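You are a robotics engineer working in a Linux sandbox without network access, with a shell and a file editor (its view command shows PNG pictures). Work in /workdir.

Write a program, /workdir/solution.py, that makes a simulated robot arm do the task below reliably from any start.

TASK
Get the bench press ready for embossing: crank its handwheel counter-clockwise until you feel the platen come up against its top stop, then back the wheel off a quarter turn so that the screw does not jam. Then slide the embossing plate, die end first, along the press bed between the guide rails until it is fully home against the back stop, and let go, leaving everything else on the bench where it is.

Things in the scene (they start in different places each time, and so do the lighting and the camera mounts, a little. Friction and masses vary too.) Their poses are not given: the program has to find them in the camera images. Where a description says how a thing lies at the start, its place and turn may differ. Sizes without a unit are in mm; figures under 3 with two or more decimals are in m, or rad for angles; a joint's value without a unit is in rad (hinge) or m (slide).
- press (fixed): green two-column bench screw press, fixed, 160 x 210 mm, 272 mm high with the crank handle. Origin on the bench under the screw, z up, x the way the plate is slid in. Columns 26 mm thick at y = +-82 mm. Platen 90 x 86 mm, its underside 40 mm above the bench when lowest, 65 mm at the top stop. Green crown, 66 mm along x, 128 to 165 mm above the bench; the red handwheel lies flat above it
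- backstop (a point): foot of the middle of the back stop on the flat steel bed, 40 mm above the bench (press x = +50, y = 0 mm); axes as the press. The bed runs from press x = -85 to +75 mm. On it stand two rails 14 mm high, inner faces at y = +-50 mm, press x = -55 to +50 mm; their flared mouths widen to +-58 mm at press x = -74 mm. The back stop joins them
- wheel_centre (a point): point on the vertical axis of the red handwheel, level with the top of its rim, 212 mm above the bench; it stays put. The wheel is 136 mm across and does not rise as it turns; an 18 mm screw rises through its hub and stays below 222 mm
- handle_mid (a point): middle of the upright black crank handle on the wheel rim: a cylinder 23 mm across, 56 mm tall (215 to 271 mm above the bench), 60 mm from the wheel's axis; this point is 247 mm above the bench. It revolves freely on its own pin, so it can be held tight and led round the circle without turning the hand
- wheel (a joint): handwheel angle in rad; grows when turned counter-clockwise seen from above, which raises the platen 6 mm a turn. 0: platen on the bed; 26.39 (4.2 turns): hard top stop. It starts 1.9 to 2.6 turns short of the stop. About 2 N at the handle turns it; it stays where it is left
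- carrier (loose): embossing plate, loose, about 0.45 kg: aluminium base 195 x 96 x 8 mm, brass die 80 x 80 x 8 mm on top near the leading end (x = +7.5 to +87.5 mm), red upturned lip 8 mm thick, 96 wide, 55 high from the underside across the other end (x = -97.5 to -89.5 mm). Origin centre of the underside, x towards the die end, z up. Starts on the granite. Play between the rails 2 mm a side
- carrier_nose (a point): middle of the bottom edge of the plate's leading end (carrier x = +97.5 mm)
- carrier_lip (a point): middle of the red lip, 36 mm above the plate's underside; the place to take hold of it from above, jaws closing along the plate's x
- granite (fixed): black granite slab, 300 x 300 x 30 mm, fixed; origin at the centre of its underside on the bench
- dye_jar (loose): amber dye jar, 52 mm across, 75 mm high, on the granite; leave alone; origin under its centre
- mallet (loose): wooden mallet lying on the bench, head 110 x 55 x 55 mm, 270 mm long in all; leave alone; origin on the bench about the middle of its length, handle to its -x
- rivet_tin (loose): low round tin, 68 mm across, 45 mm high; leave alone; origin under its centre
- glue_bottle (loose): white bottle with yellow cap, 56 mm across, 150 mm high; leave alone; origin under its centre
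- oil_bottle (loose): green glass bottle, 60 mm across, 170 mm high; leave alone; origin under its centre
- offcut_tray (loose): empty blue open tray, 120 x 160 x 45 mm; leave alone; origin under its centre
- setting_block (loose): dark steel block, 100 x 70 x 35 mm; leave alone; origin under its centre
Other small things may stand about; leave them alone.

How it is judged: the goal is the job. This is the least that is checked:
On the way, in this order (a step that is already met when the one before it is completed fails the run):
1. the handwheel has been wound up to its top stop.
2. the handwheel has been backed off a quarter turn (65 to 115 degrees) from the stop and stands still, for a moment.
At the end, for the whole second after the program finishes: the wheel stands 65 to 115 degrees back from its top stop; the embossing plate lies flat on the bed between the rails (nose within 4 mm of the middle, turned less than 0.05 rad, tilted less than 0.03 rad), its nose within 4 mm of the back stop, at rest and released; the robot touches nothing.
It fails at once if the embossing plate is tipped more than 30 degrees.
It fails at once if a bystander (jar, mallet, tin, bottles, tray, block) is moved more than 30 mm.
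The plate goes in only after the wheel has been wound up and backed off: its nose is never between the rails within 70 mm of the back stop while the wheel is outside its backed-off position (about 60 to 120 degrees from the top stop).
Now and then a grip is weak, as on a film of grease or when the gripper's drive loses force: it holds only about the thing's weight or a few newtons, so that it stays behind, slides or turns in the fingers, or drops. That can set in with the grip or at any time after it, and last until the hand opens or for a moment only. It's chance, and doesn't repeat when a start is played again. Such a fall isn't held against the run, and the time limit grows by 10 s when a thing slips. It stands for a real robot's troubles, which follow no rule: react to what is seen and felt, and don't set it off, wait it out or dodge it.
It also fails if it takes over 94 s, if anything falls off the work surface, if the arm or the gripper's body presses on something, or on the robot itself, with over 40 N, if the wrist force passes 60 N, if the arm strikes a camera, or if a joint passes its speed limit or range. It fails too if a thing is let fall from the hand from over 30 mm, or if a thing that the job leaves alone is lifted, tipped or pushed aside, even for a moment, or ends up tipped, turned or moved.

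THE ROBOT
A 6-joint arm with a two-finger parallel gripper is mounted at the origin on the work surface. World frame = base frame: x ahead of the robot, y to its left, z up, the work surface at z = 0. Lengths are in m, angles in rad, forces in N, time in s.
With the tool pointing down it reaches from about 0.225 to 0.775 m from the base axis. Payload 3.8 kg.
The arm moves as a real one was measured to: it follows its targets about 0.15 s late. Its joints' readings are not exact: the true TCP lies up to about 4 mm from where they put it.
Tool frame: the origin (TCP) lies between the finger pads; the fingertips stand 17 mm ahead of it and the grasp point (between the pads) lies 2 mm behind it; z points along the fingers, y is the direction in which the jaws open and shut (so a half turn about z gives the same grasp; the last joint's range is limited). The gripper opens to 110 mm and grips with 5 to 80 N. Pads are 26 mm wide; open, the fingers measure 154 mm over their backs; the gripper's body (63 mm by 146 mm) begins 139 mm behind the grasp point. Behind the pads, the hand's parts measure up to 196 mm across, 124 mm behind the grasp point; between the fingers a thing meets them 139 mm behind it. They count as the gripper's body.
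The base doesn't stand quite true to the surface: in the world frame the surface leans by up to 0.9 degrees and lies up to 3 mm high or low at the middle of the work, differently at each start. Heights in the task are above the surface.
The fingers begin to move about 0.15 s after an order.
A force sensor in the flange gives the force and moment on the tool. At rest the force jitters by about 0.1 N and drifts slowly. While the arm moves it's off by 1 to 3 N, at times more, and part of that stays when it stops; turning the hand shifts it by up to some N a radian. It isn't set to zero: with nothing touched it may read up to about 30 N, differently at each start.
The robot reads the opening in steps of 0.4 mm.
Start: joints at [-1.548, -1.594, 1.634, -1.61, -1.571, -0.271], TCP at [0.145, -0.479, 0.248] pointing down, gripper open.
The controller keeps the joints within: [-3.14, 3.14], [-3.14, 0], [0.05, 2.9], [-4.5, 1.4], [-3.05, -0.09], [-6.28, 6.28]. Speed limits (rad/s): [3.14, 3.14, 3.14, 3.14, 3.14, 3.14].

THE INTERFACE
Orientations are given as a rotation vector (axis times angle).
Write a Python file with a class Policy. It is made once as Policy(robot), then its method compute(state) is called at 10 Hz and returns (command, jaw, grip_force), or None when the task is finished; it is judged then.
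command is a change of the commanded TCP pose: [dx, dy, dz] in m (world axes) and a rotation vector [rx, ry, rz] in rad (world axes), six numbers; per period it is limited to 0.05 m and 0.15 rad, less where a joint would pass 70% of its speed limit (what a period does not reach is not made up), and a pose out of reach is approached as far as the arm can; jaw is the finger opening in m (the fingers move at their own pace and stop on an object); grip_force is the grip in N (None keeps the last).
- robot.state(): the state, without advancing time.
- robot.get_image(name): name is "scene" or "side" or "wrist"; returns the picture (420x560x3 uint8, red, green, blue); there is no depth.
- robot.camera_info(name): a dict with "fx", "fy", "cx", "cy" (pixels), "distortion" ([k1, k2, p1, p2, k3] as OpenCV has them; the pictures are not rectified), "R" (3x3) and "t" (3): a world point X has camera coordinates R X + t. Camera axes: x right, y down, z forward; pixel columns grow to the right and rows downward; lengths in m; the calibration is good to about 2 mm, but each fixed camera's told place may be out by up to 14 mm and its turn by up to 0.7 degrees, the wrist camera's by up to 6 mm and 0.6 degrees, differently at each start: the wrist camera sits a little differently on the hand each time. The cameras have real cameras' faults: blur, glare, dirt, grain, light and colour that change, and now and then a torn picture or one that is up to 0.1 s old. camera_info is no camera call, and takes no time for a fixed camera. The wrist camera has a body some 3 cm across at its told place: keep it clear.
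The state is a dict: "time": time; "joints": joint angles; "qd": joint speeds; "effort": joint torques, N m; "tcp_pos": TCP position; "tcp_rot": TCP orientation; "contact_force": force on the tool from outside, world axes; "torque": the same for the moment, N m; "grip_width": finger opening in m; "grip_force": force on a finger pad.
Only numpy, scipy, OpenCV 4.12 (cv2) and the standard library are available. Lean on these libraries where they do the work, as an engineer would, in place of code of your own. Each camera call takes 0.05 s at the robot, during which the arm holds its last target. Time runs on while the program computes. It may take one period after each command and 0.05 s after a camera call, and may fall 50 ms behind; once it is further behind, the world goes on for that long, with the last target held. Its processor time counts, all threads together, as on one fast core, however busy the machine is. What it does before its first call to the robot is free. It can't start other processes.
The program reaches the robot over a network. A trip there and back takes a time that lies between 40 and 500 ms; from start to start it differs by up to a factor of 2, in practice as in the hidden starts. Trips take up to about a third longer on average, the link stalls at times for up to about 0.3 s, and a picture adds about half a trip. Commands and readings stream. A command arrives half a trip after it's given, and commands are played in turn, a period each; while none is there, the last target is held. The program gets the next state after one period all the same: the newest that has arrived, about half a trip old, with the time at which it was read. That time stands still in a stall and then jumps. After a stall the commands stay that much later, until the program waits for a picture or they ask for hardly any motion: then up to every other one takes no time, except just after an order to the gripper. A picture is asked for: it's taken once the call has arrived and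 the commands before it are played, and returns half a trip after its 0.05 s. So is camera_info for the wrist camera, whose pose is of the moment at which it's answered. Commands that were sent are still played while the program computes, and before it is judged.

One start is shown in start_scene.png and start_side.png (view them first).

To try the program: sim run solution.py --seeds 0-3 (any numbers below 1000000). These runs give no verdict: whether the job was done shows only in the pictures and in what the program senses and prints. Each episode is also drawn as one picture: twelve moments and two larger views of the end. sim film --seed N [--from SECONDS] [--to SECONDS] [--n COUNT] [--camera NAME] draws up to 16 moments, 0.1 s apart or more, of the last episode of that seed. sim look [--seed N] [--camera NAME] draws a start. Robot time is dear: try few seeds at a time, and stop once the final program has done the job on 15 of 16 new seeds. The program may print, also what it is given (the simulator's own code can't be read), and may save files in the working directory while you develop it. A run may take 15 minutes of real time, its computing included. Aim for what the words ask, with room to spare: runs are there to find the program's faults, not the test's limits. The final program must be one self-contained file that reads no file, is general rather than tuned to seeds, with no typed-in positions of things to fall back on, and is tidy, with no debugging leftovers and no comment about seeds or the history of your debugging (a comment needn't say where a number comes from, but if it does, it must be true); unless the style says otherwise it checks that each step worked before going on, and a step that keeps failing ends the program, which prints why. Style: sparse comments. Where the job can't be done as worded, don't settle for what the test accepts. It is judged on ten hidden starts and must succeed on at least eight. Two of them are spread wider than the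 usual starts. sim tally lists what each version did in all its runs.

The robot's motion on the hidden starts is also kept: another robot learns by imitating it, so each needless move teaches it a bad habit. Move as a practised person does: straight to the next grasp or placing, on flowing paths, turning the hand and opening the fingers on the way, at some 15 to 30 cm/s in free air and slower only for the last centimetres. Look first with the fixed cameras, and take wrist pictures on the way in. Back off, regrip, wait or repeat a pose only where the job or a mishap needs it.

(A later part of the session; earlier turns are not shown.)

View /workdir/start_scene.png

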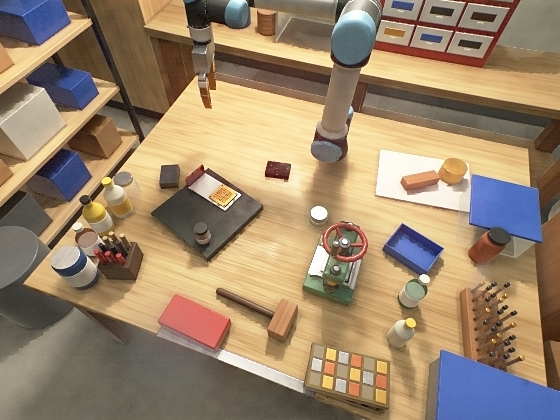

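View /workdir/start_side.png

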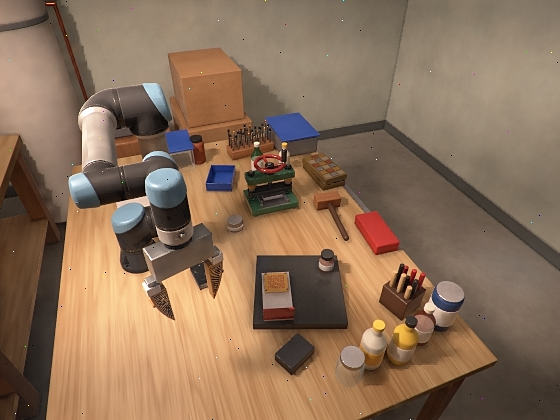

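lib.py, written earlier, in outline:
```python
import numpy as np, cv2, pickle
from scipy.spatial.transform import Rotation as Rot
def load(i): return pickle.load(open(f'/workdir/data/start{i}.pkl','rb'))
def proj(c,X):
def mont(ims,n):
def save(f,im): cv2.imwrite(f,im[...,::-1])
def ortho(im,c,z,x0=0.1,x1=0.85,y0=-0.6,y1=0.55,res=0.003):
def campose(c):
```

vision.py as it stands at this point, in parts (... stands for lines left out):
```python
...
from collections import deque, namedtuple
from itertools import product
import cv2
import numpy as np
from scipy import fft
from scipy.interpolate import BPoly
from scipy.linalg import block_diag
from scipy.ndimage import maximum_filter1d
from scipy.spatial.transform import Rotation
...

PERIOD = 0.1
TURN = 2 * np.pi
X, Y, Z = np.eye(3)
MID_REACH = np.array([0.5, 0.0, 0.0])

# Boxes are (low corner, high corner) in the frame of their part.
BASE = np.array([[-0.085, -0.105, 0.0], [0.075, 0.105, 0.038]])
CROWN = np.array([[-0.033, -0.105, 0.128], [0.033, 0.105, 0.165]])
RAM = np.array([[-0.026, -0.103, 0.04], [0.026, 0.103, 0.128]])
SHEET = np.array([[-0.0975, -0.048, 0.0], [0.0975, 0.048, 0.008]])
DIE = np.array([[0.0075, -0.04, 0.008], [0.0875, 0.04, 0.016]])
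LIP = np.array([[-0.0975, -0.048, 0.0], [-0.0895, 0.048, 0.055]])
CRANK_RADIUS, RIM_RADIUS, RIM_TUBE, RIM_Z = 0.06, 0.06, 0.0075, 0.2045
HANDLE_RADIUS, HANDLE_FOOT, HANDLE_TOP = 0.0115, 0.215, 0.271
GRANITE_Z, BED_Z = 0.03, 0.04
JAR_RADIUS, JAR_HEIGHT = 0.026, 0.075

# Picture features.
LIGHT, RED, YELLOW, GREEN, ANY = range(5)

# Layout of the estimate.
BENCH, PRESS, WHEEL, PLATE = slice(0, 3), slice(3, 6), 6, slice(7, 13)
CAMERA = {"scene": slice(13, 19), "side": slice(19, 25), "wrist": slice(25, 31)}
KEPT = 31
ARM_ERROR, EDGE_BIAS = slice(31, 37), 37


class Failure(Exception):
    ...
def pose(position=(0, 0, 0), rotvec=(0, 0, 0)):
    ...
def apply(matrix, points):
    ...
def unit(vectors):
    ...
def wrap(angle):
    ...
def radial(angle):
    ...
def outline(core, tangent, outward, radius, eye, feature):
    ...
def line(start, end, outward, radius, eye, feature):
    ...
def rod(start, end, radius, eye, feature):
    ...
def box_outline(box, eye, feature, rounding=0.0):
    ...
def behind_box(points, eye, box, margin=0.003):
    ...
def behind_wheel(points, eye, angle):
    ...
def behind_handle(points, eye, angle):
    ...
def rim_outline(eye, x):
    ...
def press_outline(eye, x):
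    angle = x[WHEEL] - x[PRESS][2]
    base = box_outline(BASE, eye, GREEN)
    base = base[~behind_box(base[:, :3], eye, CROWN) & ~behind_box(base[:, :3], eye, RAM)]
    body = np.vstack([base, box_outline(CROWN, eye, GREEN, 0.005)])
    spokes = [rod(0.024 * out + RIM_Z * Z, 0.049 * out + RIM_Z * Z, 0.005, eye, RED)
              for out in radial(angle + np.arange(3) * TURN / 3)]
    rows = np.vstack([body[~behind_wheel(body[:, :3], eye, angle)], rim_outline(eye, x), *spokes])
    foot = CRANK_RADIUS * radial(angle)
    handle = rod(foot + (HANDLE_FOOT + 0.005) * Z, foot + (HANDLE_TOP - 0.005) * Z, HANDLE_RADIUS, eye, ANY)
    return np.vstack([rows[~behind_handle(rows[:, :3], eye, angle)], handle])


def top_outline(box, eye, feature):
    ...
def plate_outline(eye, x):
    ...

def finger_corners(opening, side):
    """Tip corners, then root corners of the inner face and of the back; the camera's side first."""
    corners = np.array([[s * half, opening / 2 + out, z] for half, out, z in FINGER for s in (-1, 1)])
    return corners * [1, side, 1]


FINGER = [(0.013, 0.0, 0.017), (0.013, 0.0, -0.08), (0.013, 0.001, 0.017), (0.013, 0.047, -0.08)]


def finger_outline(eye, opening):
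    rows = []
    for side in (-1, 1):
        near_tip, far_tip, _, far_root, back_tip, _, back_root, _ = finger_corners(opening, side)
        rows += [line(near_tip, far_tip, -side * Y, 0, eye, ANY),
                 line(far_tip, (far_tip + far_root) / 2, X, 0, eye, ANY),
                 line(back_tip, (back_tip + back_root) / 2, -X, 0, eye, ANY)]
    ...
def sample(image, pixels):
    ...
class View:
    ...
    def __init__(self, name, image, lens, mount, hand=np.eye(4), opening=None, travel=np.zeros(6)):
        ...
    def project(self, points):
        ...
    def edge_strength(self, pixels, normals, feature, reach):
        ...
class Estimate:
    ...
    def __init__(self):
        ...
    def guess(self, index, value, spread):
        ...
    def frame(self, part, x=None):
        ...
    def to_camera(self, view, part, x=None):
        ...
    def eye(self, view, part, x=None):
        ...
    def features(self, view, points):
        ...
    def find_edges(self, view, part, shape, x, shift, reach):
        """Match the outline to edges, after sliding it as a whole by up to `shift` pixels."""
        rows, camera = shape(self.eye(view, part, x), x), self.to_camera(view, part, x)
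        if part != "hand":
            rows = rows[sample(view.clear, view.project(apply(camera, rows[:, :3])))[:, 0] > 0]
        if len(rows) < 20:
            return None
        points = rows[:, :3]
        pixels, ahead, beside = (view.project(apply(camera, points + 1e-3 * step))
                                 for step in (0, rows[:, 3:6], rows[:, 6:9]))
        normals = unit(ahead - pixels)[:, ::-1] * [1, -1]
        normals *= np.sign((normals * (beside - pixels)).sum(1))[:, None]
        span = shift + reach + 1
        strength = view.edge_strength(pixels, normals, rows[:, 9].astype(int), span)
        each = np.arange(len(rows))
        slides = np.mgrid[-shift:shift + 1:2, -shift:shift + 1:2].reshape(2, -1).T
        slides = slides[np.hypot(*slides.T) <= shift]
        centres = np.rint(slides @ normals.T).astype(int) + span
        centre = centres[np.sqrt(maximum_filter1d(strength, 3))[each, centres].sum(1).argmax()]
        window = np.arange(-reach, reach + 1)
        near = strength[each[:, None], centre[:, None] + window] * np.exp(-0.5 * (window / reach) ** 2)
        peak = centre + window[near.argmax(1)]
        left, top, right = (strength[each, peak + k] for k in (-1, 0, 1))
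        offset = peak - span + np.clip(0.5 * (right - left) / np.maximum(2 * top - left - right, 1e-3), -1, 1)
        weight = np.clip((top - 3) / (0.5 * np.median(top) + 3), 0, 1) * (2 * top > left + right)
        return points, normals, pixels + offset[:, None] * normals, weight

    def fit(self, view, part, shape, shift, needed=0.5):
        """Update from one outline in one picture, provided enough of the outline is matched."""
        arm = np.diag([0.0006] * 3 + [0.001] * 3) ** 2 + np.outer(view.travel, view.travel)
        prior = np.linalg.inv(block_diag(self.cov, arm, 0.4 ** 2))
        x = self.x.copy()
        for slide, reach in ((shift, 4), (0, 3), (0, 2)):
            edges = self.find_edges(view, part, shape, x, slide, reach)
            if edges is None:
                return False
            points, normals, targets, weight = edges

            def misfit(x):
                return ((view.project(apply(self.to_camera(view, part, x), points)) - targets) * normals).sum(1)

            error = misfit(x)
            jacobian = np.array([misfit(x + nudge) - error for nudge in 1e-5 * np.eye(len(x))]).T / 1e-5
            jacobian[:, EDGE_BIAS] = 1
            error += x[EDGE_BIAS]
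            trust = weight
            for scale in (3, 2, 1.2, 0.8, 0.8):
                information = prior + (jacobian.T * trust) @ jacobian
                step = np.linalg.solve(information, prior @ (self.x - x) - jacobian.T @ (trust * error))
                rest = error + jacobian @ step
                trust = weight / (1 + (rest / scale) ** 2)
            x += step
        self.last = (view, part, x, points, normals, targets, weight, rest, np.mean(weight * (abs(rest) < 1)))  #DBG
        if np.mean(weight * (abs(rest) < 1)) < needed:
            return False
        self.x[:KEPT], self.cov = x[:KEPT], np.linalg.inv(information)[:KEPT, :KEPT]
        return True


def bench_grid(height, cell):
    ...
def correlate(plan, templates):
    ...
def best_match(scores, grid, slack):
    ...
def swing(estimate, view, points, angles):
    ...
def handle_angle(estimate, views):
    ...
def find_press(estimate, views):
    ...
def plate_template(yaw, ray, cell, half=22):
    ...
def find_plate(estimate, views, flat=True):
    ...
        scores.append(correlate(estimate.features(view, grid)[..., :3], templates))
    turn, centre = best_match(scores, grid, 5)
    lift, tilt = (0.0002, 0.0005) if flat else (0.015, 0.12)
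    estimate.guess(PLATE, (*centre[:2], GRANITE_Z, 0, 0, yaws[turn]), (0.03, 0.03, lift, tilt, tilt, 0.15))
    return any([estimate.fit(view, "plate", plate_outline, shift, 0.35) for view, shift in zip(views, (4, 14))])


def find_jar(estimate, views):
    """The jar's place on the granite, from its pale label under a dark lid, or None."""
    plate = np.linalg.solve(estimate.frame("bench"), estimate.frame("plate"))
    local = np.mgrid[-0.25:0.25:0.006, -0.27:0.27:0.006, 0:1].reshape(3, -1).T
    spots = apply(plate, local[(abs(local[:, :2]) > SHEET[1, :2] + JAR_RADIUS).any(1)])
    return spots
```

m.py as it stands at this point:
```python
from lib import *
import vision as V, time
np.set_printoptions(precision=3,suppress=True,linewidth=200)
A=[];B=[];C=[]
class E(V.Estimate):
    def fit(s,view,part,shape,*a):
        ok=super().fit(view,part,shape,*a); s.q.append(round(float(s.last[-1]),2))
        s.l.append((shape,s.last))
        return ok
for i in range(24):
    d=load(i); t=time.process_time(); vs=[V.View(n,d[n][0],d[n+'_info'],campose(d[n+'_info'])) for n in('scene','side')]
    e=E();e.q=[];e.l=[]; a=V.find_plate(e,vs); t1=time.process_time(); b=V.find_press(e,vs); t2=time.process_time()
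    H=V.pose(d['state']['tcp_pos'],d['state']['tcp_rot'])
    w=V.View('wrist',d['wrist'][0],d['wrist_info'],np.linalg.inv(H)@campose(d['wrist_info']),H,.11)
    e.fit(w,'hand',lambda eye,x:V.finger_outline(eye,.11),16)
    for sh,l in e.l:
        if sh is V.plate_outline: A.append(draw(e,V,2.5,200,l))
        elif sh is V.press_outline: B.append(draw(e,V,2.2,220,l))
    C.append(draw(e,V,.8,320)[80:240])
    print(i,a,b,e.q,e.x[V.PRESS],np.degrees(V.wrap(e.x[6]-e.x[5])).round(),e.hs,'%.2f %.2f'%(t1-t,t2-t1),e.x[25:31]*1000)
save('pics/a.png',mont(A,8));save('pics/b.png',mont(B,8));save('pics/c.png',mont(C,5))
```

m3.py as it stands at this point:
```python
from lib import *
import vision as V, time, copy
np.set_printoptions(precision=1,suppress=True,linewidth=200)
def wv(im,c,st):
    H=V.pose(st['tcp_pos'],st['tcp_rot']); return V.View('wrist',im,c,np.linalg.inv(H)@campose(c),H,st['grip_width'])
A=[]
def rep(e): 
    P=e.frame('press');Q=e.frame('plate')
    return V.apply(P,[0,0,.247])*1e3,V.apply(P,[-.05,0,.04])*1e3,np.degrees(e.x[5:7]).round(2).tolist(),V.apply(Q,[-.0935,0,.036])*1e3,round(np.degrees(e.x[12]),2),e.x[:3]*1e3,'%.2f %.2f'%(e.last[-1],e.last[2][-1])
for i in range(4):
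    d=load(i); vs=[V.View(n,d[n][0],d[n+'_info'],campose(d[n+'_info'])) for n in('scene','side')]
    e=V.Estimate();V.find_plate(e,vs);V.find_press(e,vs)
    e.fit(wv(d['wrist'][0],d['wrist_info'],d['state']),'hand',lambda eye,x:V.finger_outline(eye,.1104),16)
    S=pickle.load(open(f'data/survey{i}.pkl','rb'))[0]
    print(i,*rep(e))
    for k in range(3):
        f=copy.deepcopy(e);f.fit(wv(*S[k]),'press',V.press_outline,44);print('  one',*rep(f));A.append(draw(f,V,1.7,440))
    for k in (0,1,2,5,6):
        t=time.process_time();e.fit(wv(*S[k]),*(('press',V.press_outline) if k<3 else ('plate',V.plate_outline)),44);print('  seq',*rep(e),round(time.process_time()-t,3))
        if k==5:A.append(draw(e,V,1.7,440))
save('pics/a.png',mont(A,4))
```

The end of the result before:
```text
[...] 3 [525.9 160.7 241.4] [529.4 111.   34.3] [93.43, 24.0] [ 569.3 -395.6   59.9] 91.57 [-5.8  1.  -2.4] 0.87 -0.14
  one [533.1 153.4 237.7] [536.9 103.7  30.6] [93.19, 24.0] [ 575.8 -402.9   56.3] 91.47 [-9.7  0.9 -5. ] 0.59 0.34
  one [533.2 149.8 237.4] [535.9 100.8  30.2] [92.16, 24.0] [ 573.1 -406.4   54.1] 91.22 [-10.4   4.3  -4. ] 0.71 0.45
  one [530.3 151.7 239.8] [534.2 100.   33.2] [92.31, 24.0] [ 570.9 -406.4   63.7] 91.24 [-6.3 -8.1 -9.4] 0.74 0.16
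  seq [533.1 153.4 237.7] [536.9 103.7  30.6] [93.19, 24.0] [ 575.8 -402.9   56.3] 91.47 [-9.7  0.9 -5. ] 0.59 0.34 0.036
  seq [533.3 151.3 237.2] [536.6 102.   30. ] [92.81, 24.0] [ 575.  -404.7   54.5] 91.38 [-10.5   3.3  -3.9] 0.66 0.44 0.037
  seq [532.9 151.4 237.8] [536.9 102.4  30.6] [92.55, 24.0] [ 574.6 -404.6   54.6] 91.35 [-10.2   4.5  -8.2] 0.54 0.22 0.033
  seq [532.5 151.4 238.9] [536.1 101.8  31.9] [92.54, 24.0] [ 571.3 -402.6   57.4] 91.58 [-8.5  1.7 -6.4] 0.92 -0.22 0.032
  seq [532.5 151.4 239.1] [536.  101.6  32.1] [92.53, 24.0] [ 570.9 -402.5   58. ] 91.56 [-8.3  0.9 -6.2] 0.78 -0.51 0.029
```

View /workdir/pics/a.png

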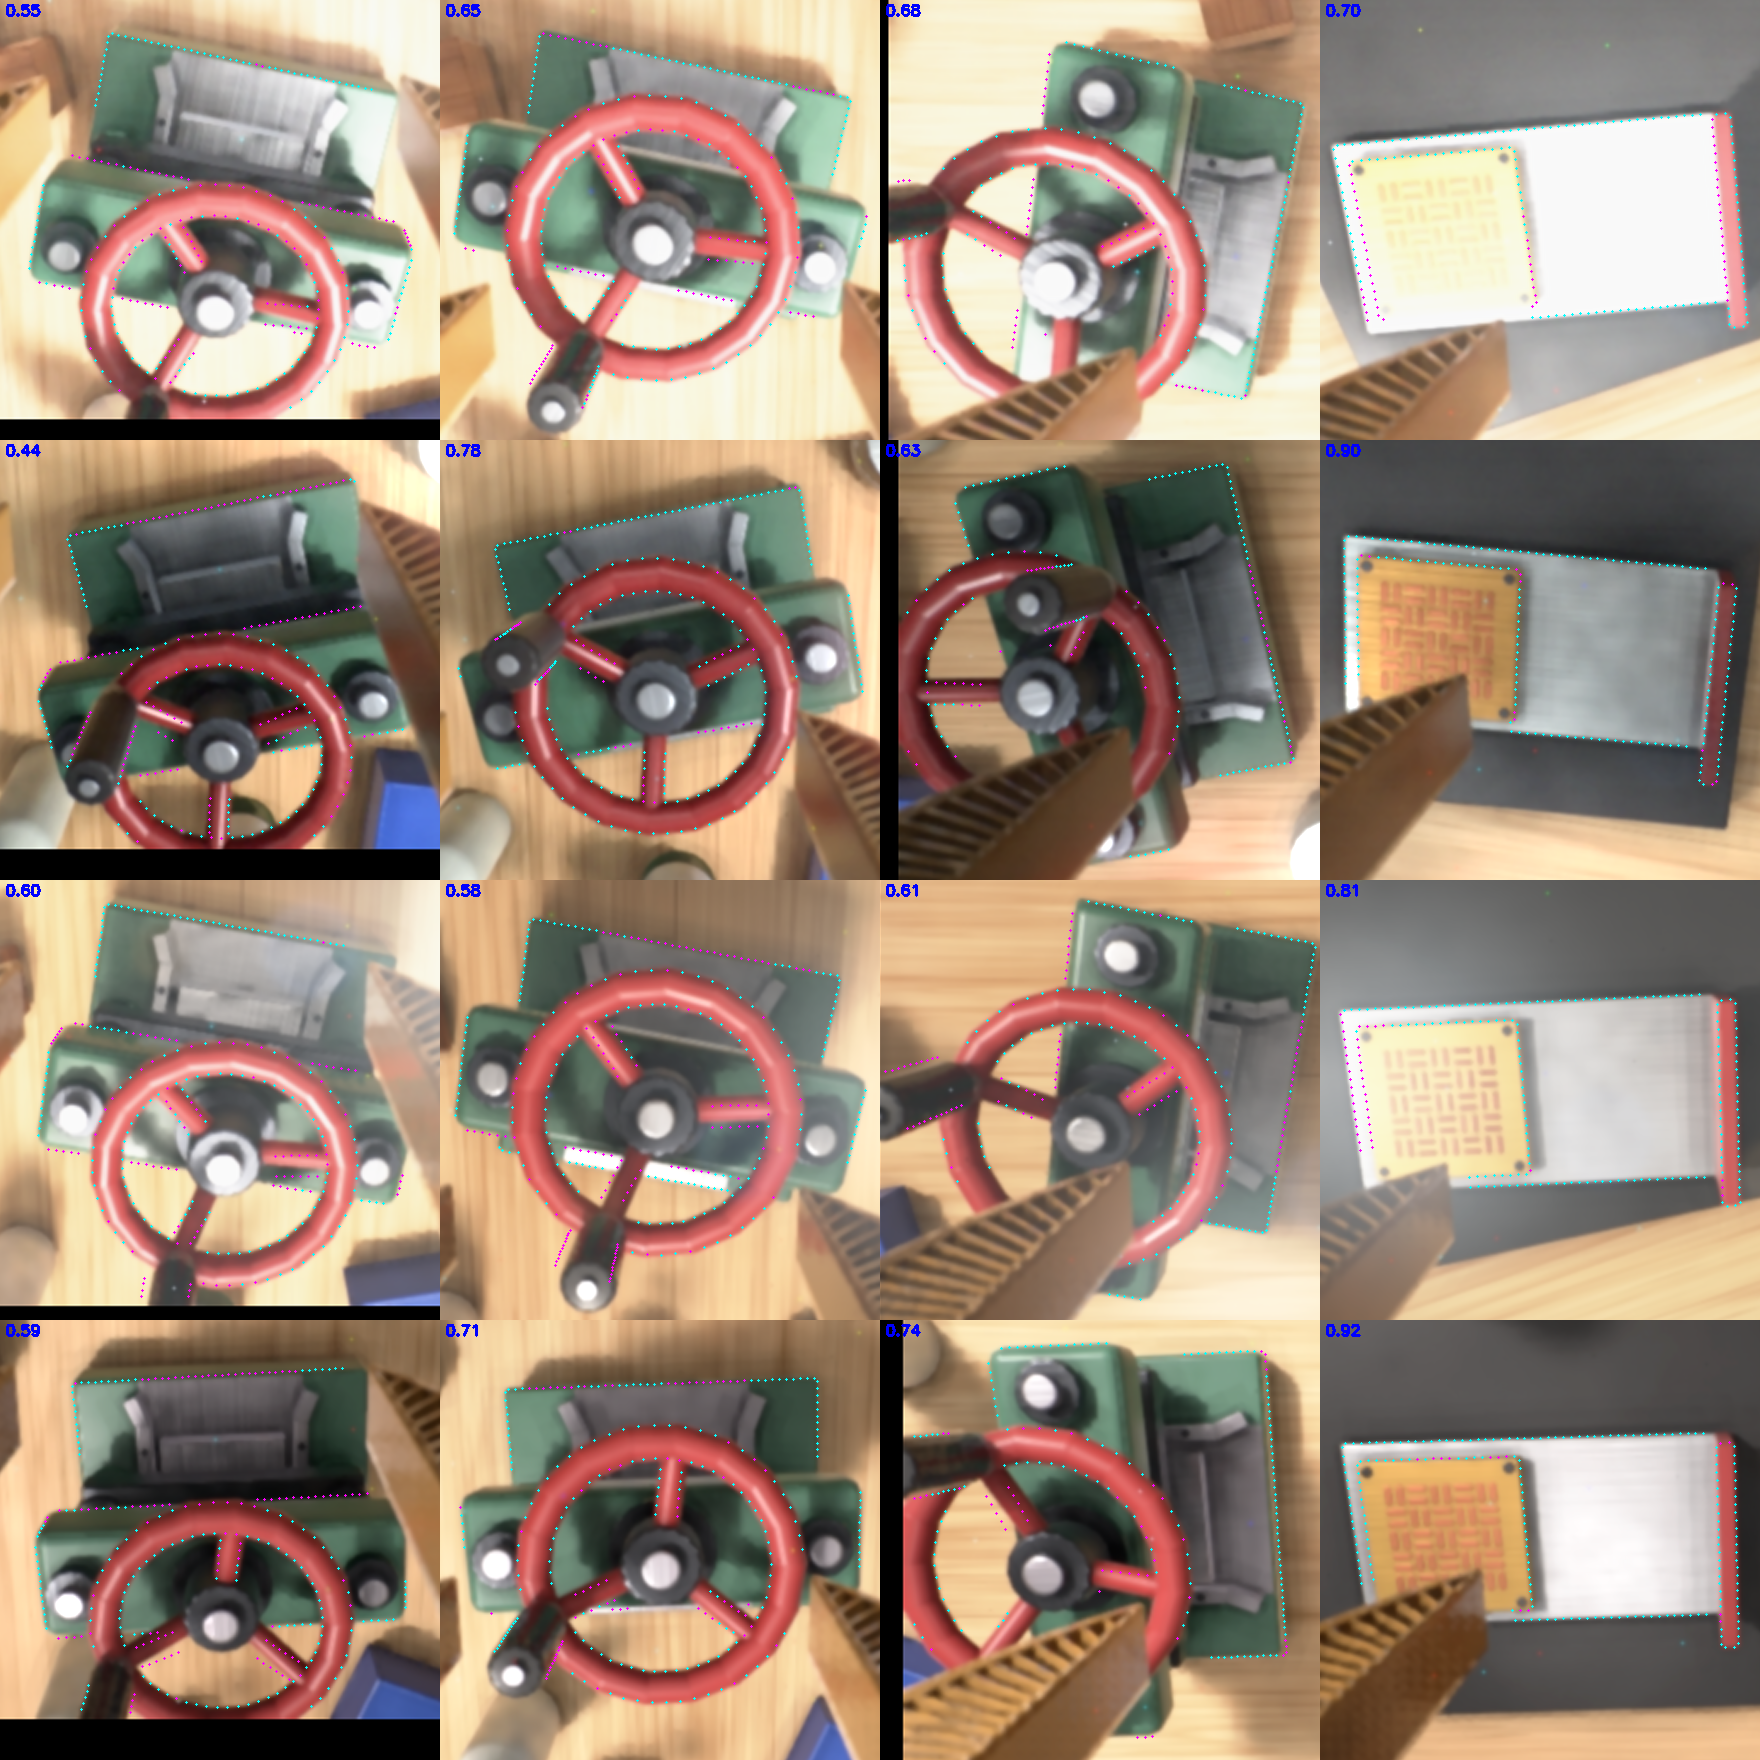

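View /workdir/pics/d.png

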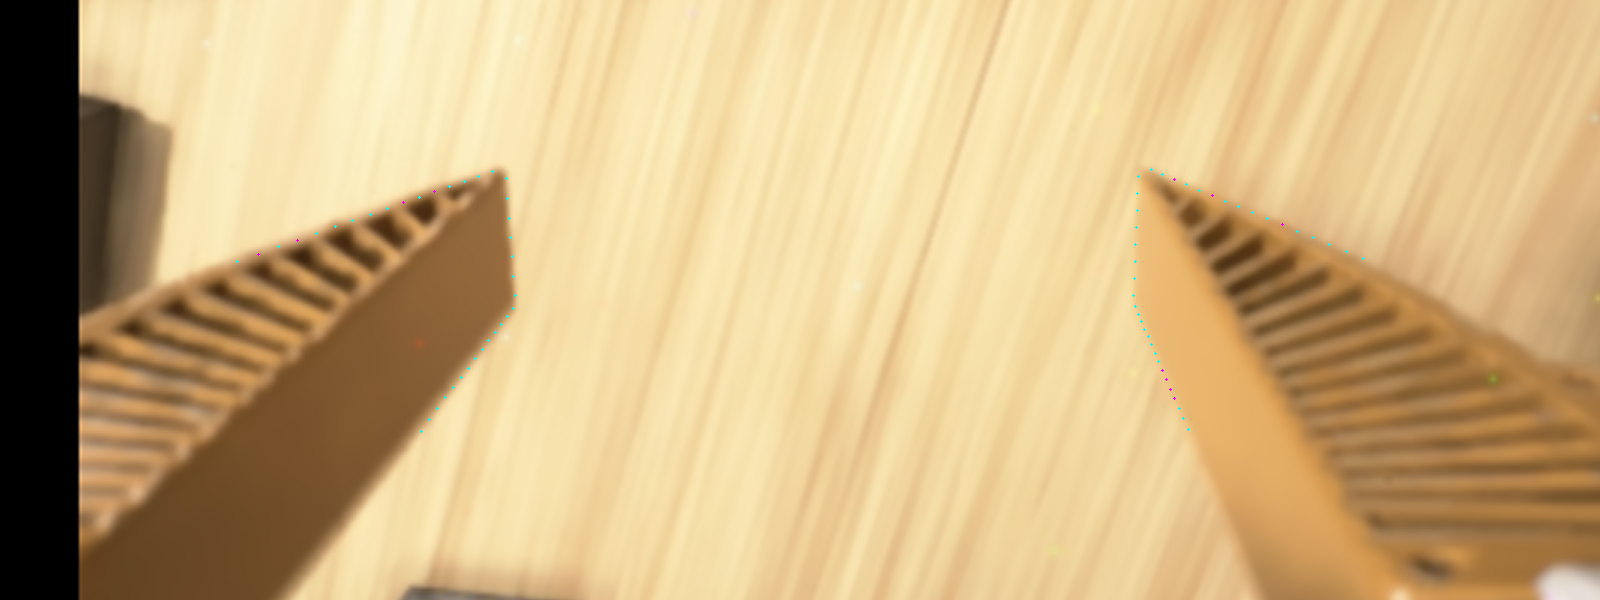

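```bash
cd /workdir; python3 - <<'E'
s=open('vision.py').read()
s=s.replace("FINGER = [(0.013, 0.0, 0.017), (0.013, 0.0, -0.08), (0.013, 0.001, 0.017), (0.013, 0.047, -0.08)]\n\n\n","")
s=s.replace("JAR_RADIUS, JAR_HEIGHT = 0.026, 0.075\n","JAR_RADIUS, JAR_HEIGHT = 0.026, 0.075\n# (half width, distance from the jaw face, tool z) of tip and root, on the face and on the back.\nFINGER = [(0.0127, 0.0001, 0.0163), (0.0134, 0.0001, -0.08), (0.0127, 0.0014, 0.0163), (0.0134, 0.047, -0.08)]\n")
s=s.replace('''    """Tip corners, then root corners of the inner face and of the back; the camera's side first."""\n''',"")
s=s.replace("return points, normals, pixels + offset[:, None] * normals, weight","return points, normals, pixels + offset[:, None] * normals, weight")
s=s.replace('''
            def misfit(x):
                return ((view.project(apply(self.to_camera(view, part, x), points)) - targets) * normals).sum(1)
''','''            spin, angle = np.cross(Z, points) * (points[:, 2:] > RIM_Z - 0.02), x[WHEEL]

            def misfit(x):
                moved = apply(self.to_camera(view, part, x), points + spin * (x[WHEEL] - angle))
                return ((view.project(moved) - targets) * normals).sum(1)
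''')
s=s.replace("trust = weight\n","trust = weight / EDGE_NOISE ** 2\n").replace("trust = weight / (1 + (rest / scale) ** 2)","trust = weight / EDGE_NOISE ** 2 / (1 + (rest / scale) ** 2)")
s=s.replace("ANY = range(5)\n","ANY = range(5)\nEDGE_NOISE = 1.5\n")
s=s.replace("0.06, 0.06, 0.0075, 0.2045","0.06, 0.0594, 0.008, 0.204").replace("[[-0.033, -0.105, 0.128], [0.033, 0.105, 0.165]]","[[-0.031, -0.104, 0.128], [0.031, 0.104, 0.165]]")
s=s.replace("((shift, 4), (0, 3), (0, 2))","((shift, 5), (0, 4), (0, 2))")
open('vision.py','w').write(s)
E
cat > m4.py <<'E'
from lib import *
import vision as V, copy
from scipy.optimize import least_squares
np.set_printoptions(precision=1,suppress=True,linewidth=200)
def wv(im,c,st):
    H=V.pose(st['tcp_pos'],st['tcp_rot']); return V.View('wrist',im,c,np.linalg.inv(H)@campose(c),H,st['grip_width'])
class E(V.Estimate):
    def fit(s,view,part,shape,*a):
        ok=super().fit(view,part,shape,a[0],.3)
        if shape is not V.rim_outline: s.l.append(s.last)
        return ok
names='base_z base_x0 base_y crown_x crown_y crown_top crown_bot rimR tube spoke_z'.split(); K=len(names)
Hs=np.eye(K)/.004**2; gs=np.zeros(K); keep=[]
for i in range(4):
    d=load(i); vs=[V.View(n,d[n][0],d[n+'_info'],campose(d[n+'_info'])) for n in('scene','side')]
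    e=E();P0=e.cov.copy();e.l=[];V.find_plate(e,vs);V.find_press(e,vs)
    e.fit(wv(d['wrist'][0],d['wrist_info'],d['state']),'hand',lambda eye,x:V.finger_outline(eye,.1104),16)
    S=pickle.load(open(f'data/survey{i}.pkl','rb'))[0]
    for k in (0,1,2,3,5,6): e.fit(wv(*S[k]),*(('press',V.press_outline) if k<5 else ('plate',V.plate_outline)),44)
    def disp(P):
        D=np.zeros((K,)+P.shape); z=P[:,2]; b=z<.05; c=(z>.1)&(z<.18); r=np.hypot(P[:,0],P[:,1]); w=(z>.19)&(z<.214)&(r>.0505); sp=(z>.19)&(z<.214)&~w
        D[0,b&(z>.02),2]=1; D[1,b&(P[:,0]<-.0849),0]=1; D[2,b,1]=P[b,1]/.105; D[3,c,0]=np.sign(P[c,0]); D[4,c,1]=np.sign(P[c,1]); D[5,c&(z>.147),2]=1; D[6,c&(z<.147),2]=1
        o=V.unit(P*[1,1,0]); D[7,w]=o[w]; D[8,w]=V.unit(P-o*V.RIM_RADIUS-V.RIM_Z*V.Z)[w]; D[9,sp,2]=1; return D
    Ds=[disp(l[3]) if l[1]=='press' else np.zeros((K,)+l[3].shape) for l in e.l]
    sd=np.sqrt(np.diag(P0)); sd[9:12]=.001; mu=np.zeros(31); mu[3:13]=e.x[3:13]; mu[9:12]=.03,0,0
    def res(p):
        r=[(p[K:K+31]-mu)/sd]
        for j,(l,D) in enumerate(zip(e.l,Ds)):
            view,part,_,pts,n,t,w,rest,q=l; a=p[K+31+7*j:K+38+7*j]; x=np.r_[p[K:K+31],a]
            r+=[(((view.project(V.apply(e.to_camera(view,part,x),pts+np.tensordot(p[:K],D,1)))-t)*n).sum(1)+a[6])*np.sqrt(w/(1+(rest/1.5)**2)),a/([.0006]*3+[.001]*3+[.3])]
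        return np.concatenate(r)
    p=np.r_[np.zeros(K),e.x[:31],np.zeros(7*len(e.l))]; r=res(p); J=np.array([res(p+1e-6*u)-r for u in np.eye(len(p))]).T/1e-6
    H=J.T@J; g=J.T@r; A=np.linalg.solve(H[K:,K:],np.c_[H[K:,:K],g[K:]]); Hs+=H[:K,:K]-H[:K,K:]@A[:,:K]; gs+=g[:K]-H[:K,K:]@A[:,K]; keep.append((p,A))
s=-np.linalg.solve(Hs,gs)
for n,v,u in zip(names,s,np.sqrt(np.diag(np.linalg.inv(Hs)))): print(n,'%.2f +- %.2f'%(v*1e3,u*1e3))
for p,A in keep: x=p[K:]-A@np.r_[s,1]; print(x[:5]*1e3,np.degrees(x[5]),x[25:31]*1e3)
E
OPENBLAS_NUM_THREADS=1 python3 m4.py
```

```text
base_z -2.11 +- 0.48
base_x0 1.14 +- 0.18
base_y -0.39 +- 0.15
crown_x 0.47 +- 0.14
crown_y -0.26 +- 0.13
crown_top -0.99 +- 0.31
crown_bot 0.64 +- 0.39
rimR -0.30 +- 0.07
tube -0.01 +- 0.04
spoke_z -2.03 +- 0.25
[  3.   12.8   4.4 573.2 153.6] 77.41188020305847 [-2.2 -2.7 -0.7  1.3  7.7  5.1]
[ -0.7   5.3  15.4 565.1 207.9] 100.75532272469317 [ 4.8 -2.1 -0.3  1.6  0.8  5.9]
[ -0.4  12.8   4.8 546.4 155.5] 79.81230364070174 [-0.5 -4.  -2.2 -2.3 -2.  -4. ]
[ -3.9   7.   -7.9 534.8 150.9] 92.42790223743863 [-0.5  0.7  3.   4.1  3.5  1.8]
```

```bash
cd /workdir; python3 - <<'E'
s=open('vision.py').read()
s=s.replace("0.0594, 0.008, 0.204","0.0592, 0.008, 0.204").replace("[[-0.031, -0.104, 0.128], [0.031, 0.104, 0.165]]","[[-0.0315, -0.1037, 0.128], [0.0315, 0.1037, 0.164]]")
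s=s.replace("[[-0.085, -0.105, 0.0], [0.075, 0.105, 0.038]]","[[-0.0845, -0.1046, 0.0], [0.0745, 0.1046, 0.036]]")
s=s.replace("rod(0.024 * out + RIM_Z * Z, 0.049 * out + RIM_Z * Z","rod(0.024 * out + SPOKE_Z * Z, 0.049 * out + SPOKE_Z * Z").replace("RIM_TUBE, RIM_Z = 0.06, 0.0592, 0.008, 0.204","RIM_TUBE, RIM_Z, SPOKE_Z = 0.06, 0.0592, 0.008, 0.204, 0.202")
s=s[:s.index("def find_jar")]+'''def find_jar(estimate, views):
    """The jar's place relative to the plate, from its pale label between granite and dark glass."""
    plate = np.linalg.solve(estimate.frame("bench"), estimate.frame("plate"))
    local = np.mgrid[-0.24:0.24:0.006, -0.26:0.26:0.006, 0:1].reshape(3, -1).T
    local = local[(abs(local[:, :2]) > SHEET[1, :2] + JAR_RADIUS).any(1)]
    spots, scores = apply(plate, local)[:, None], []
    for view in views:
        towards = unit((estimate.eye(view, "bench") - spots) * (X + Y))

        def band(radius, height, angles=np.array([[-0.8], [-0.3], [0.3], [0.8]])):
            out = np.cos(angles) * towards + np.sin(angles) * np.cross(Z, towards)
            return estimate.features(view, spots + radius * out + height * Z)[..., LIGHT]

        label, glass = band(JAR_RADIUS, 0.027), band(JAR_RADIUS, 0.058)
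        ground = band(JAR_RADIUS + 0.008, 0)
        flanks = band(JAR_RADIUS + 0.01, 0.02, np.array([[-1.5], [-1.1], [1.1], [1.5]]))
        scores.append(np.mean([np.tanh((label - glass) / 0.15), np.tanh(abs(label - ground) / 0.15),
                               np.tanh(abs(label - flanks) / 0.15)], (0, 2)))
    score = np.mean(scores, 0)
    estimate.js = (score.max(), score[np.linalg.norm(local - local[score.argmax()], axis=1) > .04].max())  #DBG
    return local[score.argmax()]
'''
open('vision.py','w').write(s)
E
cat > m5.py <<'E'
from lib import *
import vision as V, time
np.set_printoptions(precision=3,suppress=True,linewidth=200)
A=[]
for i in range(24):
    d=load(i); vs=[V.View(n,d[n][0],d[n+'_info'],campose(d[n+'_info'])) for n in('scene','side')]
    e=V.Estimate();V.find_plate(e,vs);V.find_press(e,vs); t=time.process_time();j=V.find_jar(e,vs)
    print(i,j,np.array(e.js),round(time.process_time()-t,2),e.x[:3]*1e3)
    for v in vs:
        u=v.project(V.apply(e.to_camera(v,'plate'),[j,j+[0,0,.075]])); o=u.mean(0)-20
        im=cv2.warpAffine(v.colour,np.array([[5,0,-5*o[0]],[0,5,-5*o[1]]]),(200,200),flags=cv2.INTER_CUBIC).clip(0,255).astype(np.uint8)
        for p in u: cv2.circle(im,tuple(((p-o)*5).astype(int)),2,(0,255,255),-1)
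        A.append(im)
save('pics/a.png',mont(A,8))
E
OPENBLAS_NUM_THREADS=1 python3 m5.py
```

View /workdir/pics/a.png

```text
0 [-0.078 -0.188  0.   ] [0.831 0.753] 0.02 [0.212 9.996 3.106]
1 [ 0.084 -0.158  0.   ] [0.9   0.711] 0.02 [-2.155  2.034  6.95 ]
2 [ 0.054 -0.17   0.   ] [0.759 0.681] 0.02 [-1.669 11.922 -3.098]
3 [-0.15   0.082  0.   ] [0.752 0.678] 0.02 [-3.427  1.424 -1.337]
4 [ 0.048 -0.14   0.   ] [0.811 0.691] 0.02 [-0.091  0.586  7.271]
5 [0.078 0.172 0.   ] [0.822 0.809] 0.02 [ 0.425  5.186 -0.974]
6 [ 0.096 -0.158  0.   ] [0.807 0.684] 0.02 [0.539 5.269 1.857]
7 [ 0.006 -0.14   0.   ] [0.772 0.732] 0.02 [0.019 5.668 2.056]
8 [-0.042 -0.176  0.   ] [0.799 0.726] 0.02 [-1.878 -3.667  1.808]
9 [ 0.102 -0.158  0.   ] [0.935 0.649] 0.02 [-0.606 -0.366  2.629]
10 [ 0.03 -0.17  0.  ] [0.886 0.673] 0.02 [0.122 6.395 5.763]
11 [-0.054 -0.14   0.   ] [0.877 0.688] 0.02 [-0.651 -5.929 -0.941]
12 [-0.072 -0.134  0.   ] [0.888 0.742] 0.02 [-1.516 -4.993  0.327]
13 [-0.066 -0.122  0.   ] [0.822 0.761] 0.02 [-0.637  0.95   3.692]
14 [ 0.078 -0.152  0.   ] [0.92  0.771] 0.02 [-0.91   3.223 -9.233]
15 [ 0.018 -0.164  0.   ] [0.882 0.669] 0.02 [-1.271 10.09  -1.196]
16 [ 0.    -0.176  0.   ] [0.717 0.643] 0.02 [-1.381 -1.947  2.11 ]
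17 [ 0.126 -0.152  0.   ] [0.783 0.734] 0.02 [-0.452  6.085 -1.79 ]
18 [0.15  0.196 0.   ] [0.746 0.722] 0.02 [-0.547  5.567 -3.205]
19 [-0.006 -0.17   0.   ] [0.85  0.742] 0.02 [-0.538  4.631 -0.096]
20 [-0.054 -0.158  0.   ] [0.833 0.707] 0.02 [-1.806 -9.887 -2.488]
21 [-0.078 -0.14   0.   ] [0.754 0.652] 0.02 [0.386 4.699 0.964]
22 [0.024 0.142 0.   ] [0.745 0.738] 0.02 [-1.477  0.397 10.582]
23 [ 0.006 -0.146  0.   ] [0.889 0.646] 0.02 [-0.497  0.75  -5.295]
```

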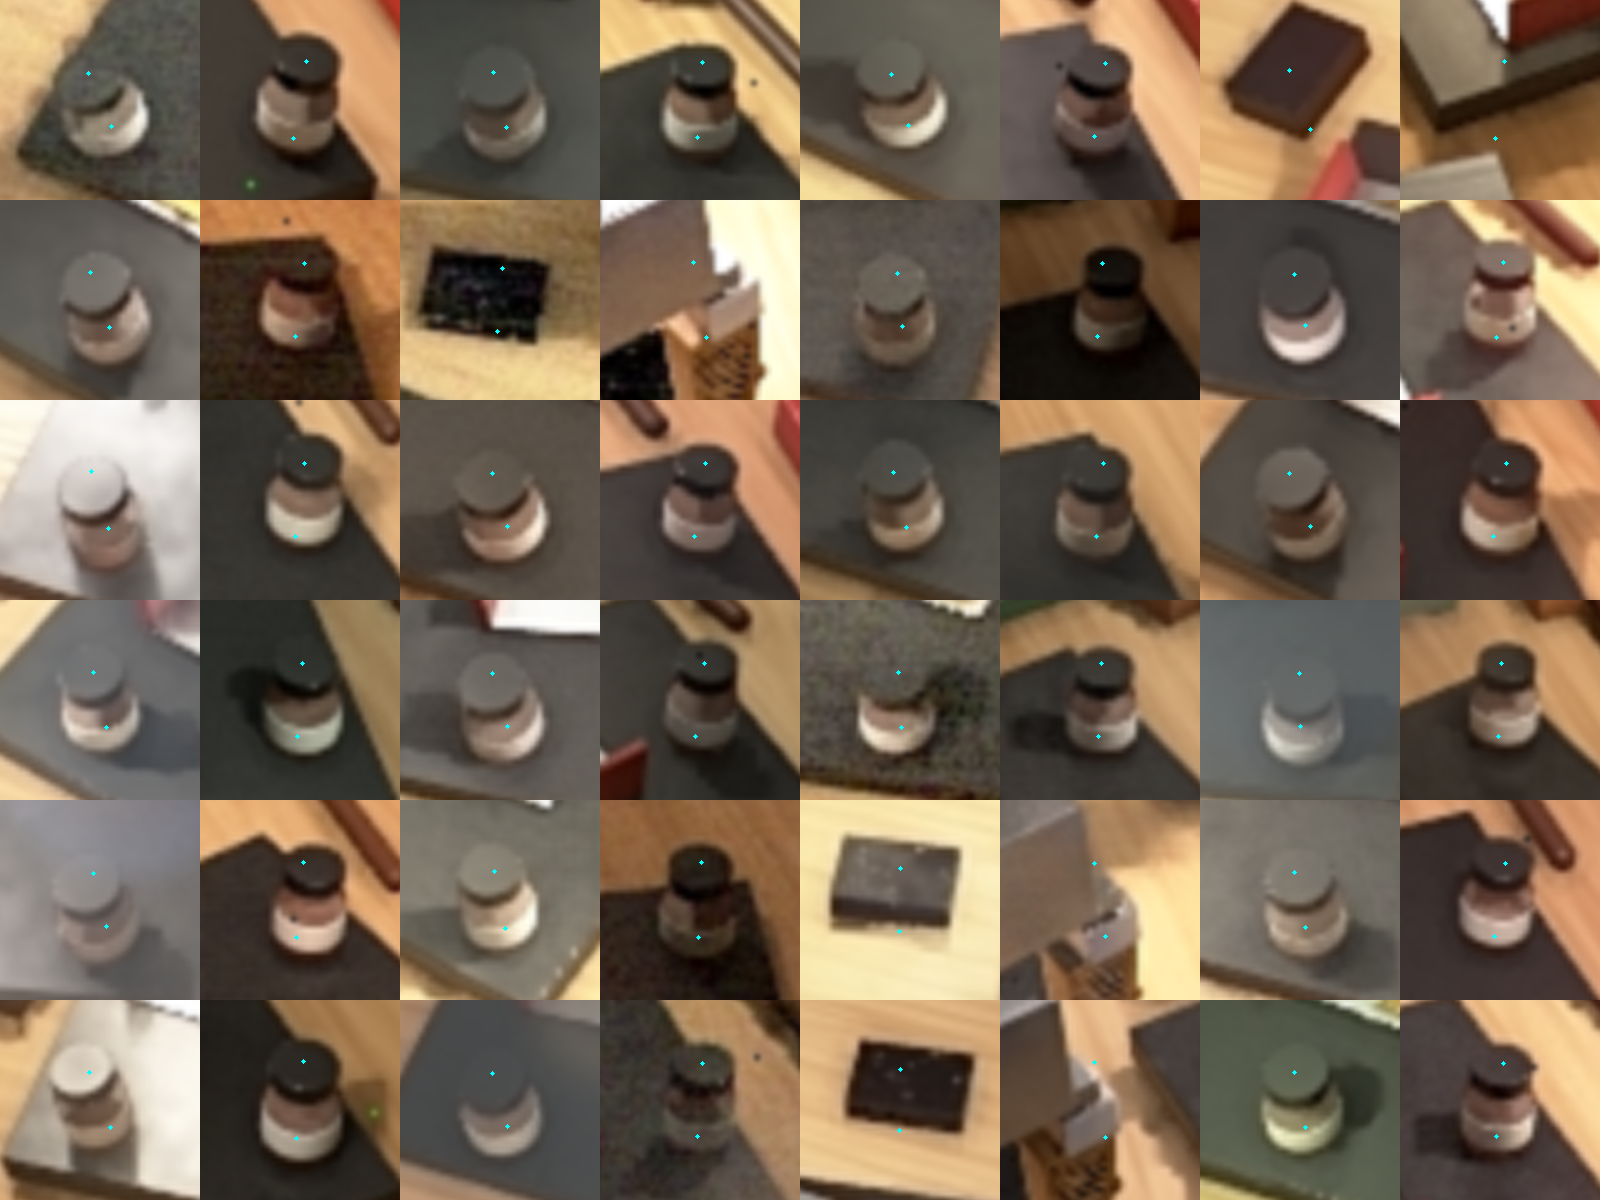

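```bash
cd /workdir; python3 - <<'E'
s=open('vision.py').read()
s=s.replace("GRANITE_Z, BED_Z = 0.03, 0.04","GRANITE_HALF, GRANITE_Z, BED_Z = 0.15, 0.03, 0.04")
s=s[:s.index("def find_jar")]+'''def granite_spots(estimate, views):
    """Places on the granite, the colourless square round the plate, where the jar could stand."""
    cell = 0.005
    plate = np.linalg.solve(estimate.frame("bench"), estimate.frame("plate"))
    local = np.moveaxis(np.mgrid[-64:65, -64:65, 0:1][..., 0], 0, -1) * cell
    grid = apply(plate, local)
    tint = sum(estimate.features(view, grid) @ np.float32([0, 0, -1, 1]) for view in views)
    turns = [pose(rotvec=yaw * Z) for yaw in np.radians(np.arange(0, 90, 5))]
    squares = np.float32([abs(apply(turn, local[20:-20, 20:-20])).max(2) < GRANITE_HALF for turn in turns])
    scores = correlate(tint[..., None], squares[..., None]) * (abs(local).max(2) < GRANITE_HALF)
    turn, i, j = np.unravel_index(scores.argmax(), scores.shape)
    inside = abs(apply(turns[turn], local - local[i, j])).max(2) < GRANITE_HALF - 0.01
    return grid[inside & (abs(local[..., :2]) > SHEET[1, :2] + JAR_RADIUS).any(2)]


def find_jar(estimate, views):
    """The jar's place, from its pale label under a dark lid, or None if that is in doubt."""
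    spots, scores = granite_spots(estimate, views), []
    for view in views:
        towards = unit((estimate.eye(view, "bench") - spots) * (X + Y))[:, None]

        def band(radius, height, angles=(-0.8, -0.3, 0.3, 0.8)):
            out = np.cos(angles)[:, None] * towards + np.sin(angles)[:, None] * np.cross(Z, towards)
            return estimate.features(view, spots[:, None] + radius * out + height * Z)[..., LIGHT]

        label, glass, lid = band(JAR_RADIUS, 0.022), band(JAR_RADIUS, 0.044), band(0.021, 0.065)
        ground, flanks = band(JAR_RADIUS + 0.006, 0), band(JAR_RADIUS + 0.01, 0.02, (-1.5, -1.1, 1.1, 1.5))
        contrasts = [label - lid, glass - lid, abs(label - ground), abs(label - flanks)]
        scores.append(np.tanh(np.array(contrasts) / 0.12).mean((0, 2)))
    score = np.mean(scores, 0)
    best = spots[score.argmax()]
    rival = score[np.linalg.norm(spots - best, axis=1) > 0.04].max()
    estimate.js = (score.max(), rival)  #DBG
    return best if score.max() > max(0.55, rival + 0.08) else None
'''
open('vision.py','w').write(s)
E
sed -i "s/to_camera(v,'plate')/to_camera(v,'bench')/; s/^    for v in vs:/    for v in vs*(j is not None):/" m5.py; OPENBLAS_NUM_THREADS=1 python3 m5.py
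```

View /workdir/pics/a.png

```text
0 [ 0.694 -0.361  0.03 ] [0.994 0.663] 0.02 [0.212 9.996 3.106]
1 [ 0.653 -0.204  0.03 ] [0.953 0.367] 0.02 [-2.155  2.034  6.95 ]
2 [ 0.716 -0.253  0.03 ] [0.865 0.655] 0.03 [-1.669 11.922 -3.098]
3 [ 0.719 -0.257  0.03 ] [0.913 0.665] 0.02 [-3.427  1.424 -1.337]
4 [ 0.659 -0.273  0.03 ] [0.94  0.439] 0.02 [-0.091  0.586  7.271]
5 [ 0.584 -0.243  0.03 ] [0.954 0.709] 0.02 [ 0.425  5.186 -0.974]
6 [ 0.613 -0.12   0.03 ] [0.899 0.466] 0.02 [0.539 5.269 1.857]
7 [ 0.674 -0.174  0.03 ] [0.953 0.683] 0.02 [0.019 5.668 2.056]
8 [ 0.68  -0.278  0.03 ] [0.939 0.462] 0.02 [-1.878 -3.667  1.808]
9 [ 0.721 -0.203  0.03 ] [0.994 0.455] 0.02 [-0.606 -0.366  2.629]
10 [ 0.578 -0.239  0.03 ] [0.96  0.543] 0.02 [0.122 6.395 5.763]
11 [ 0.704 -0.304  0.03 ] [0.908 0.493] 0.02 [-0.651 -5.929 -0.941]
12 [ 0.574 -0.292  0.03 ] [0.964 0.507] 0.02 [-1.516 -4.993  0.327]
13 [ 0.687 -0.22   0.03 ] [0.97  0.592] 0.02 [-0.637  0.95   3.692]
14 [ 0.578 -0.112  0.03 ] [0.992 0.618] 0.02 [-0.91   3.223 -9.233]
15 [ 0.622 -0.09   0.03 ] [0.957 0.393] 0.02 [-1.271 10.09  -1.196]
16 [ 0.7   -0.201  0.03 ] [0.813 0.551] 0.02 [-1.381 -1.947  2.11 ]
17 [ 0.543 -0.246  0.03 ] [0.973 0.535] 0.02 [-0.452  6.085 -1.79 ]
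18 [ 0.655 -0.112  0.03 ] [0.949 0.483] 0.02 [-0.547  5.567 -3.205]
19 [ 0.643 -0.201  0.03 ] [0.955 0.56 ] 0.02 [-0.538  4.631 -0.096]
20 [ 0.569 -0.389  0.03 ] [0.923 0.556] 0.03 [-1.806 -9.887 -2.488]
21 [ 0.649 -0.214  0.03 ] [0.895 0.515] 0.02 [0.386 4.699 0.964]
22 [ 0.584 -0.188  0.03 ] [0.931 0.642] 0.02 [-1.477  0.397 10.582]
23 [ 0.619 -0.225  0.03 ] [0.994 0.57 ] 0.02 [-0.497  0.75  -5.295]
```

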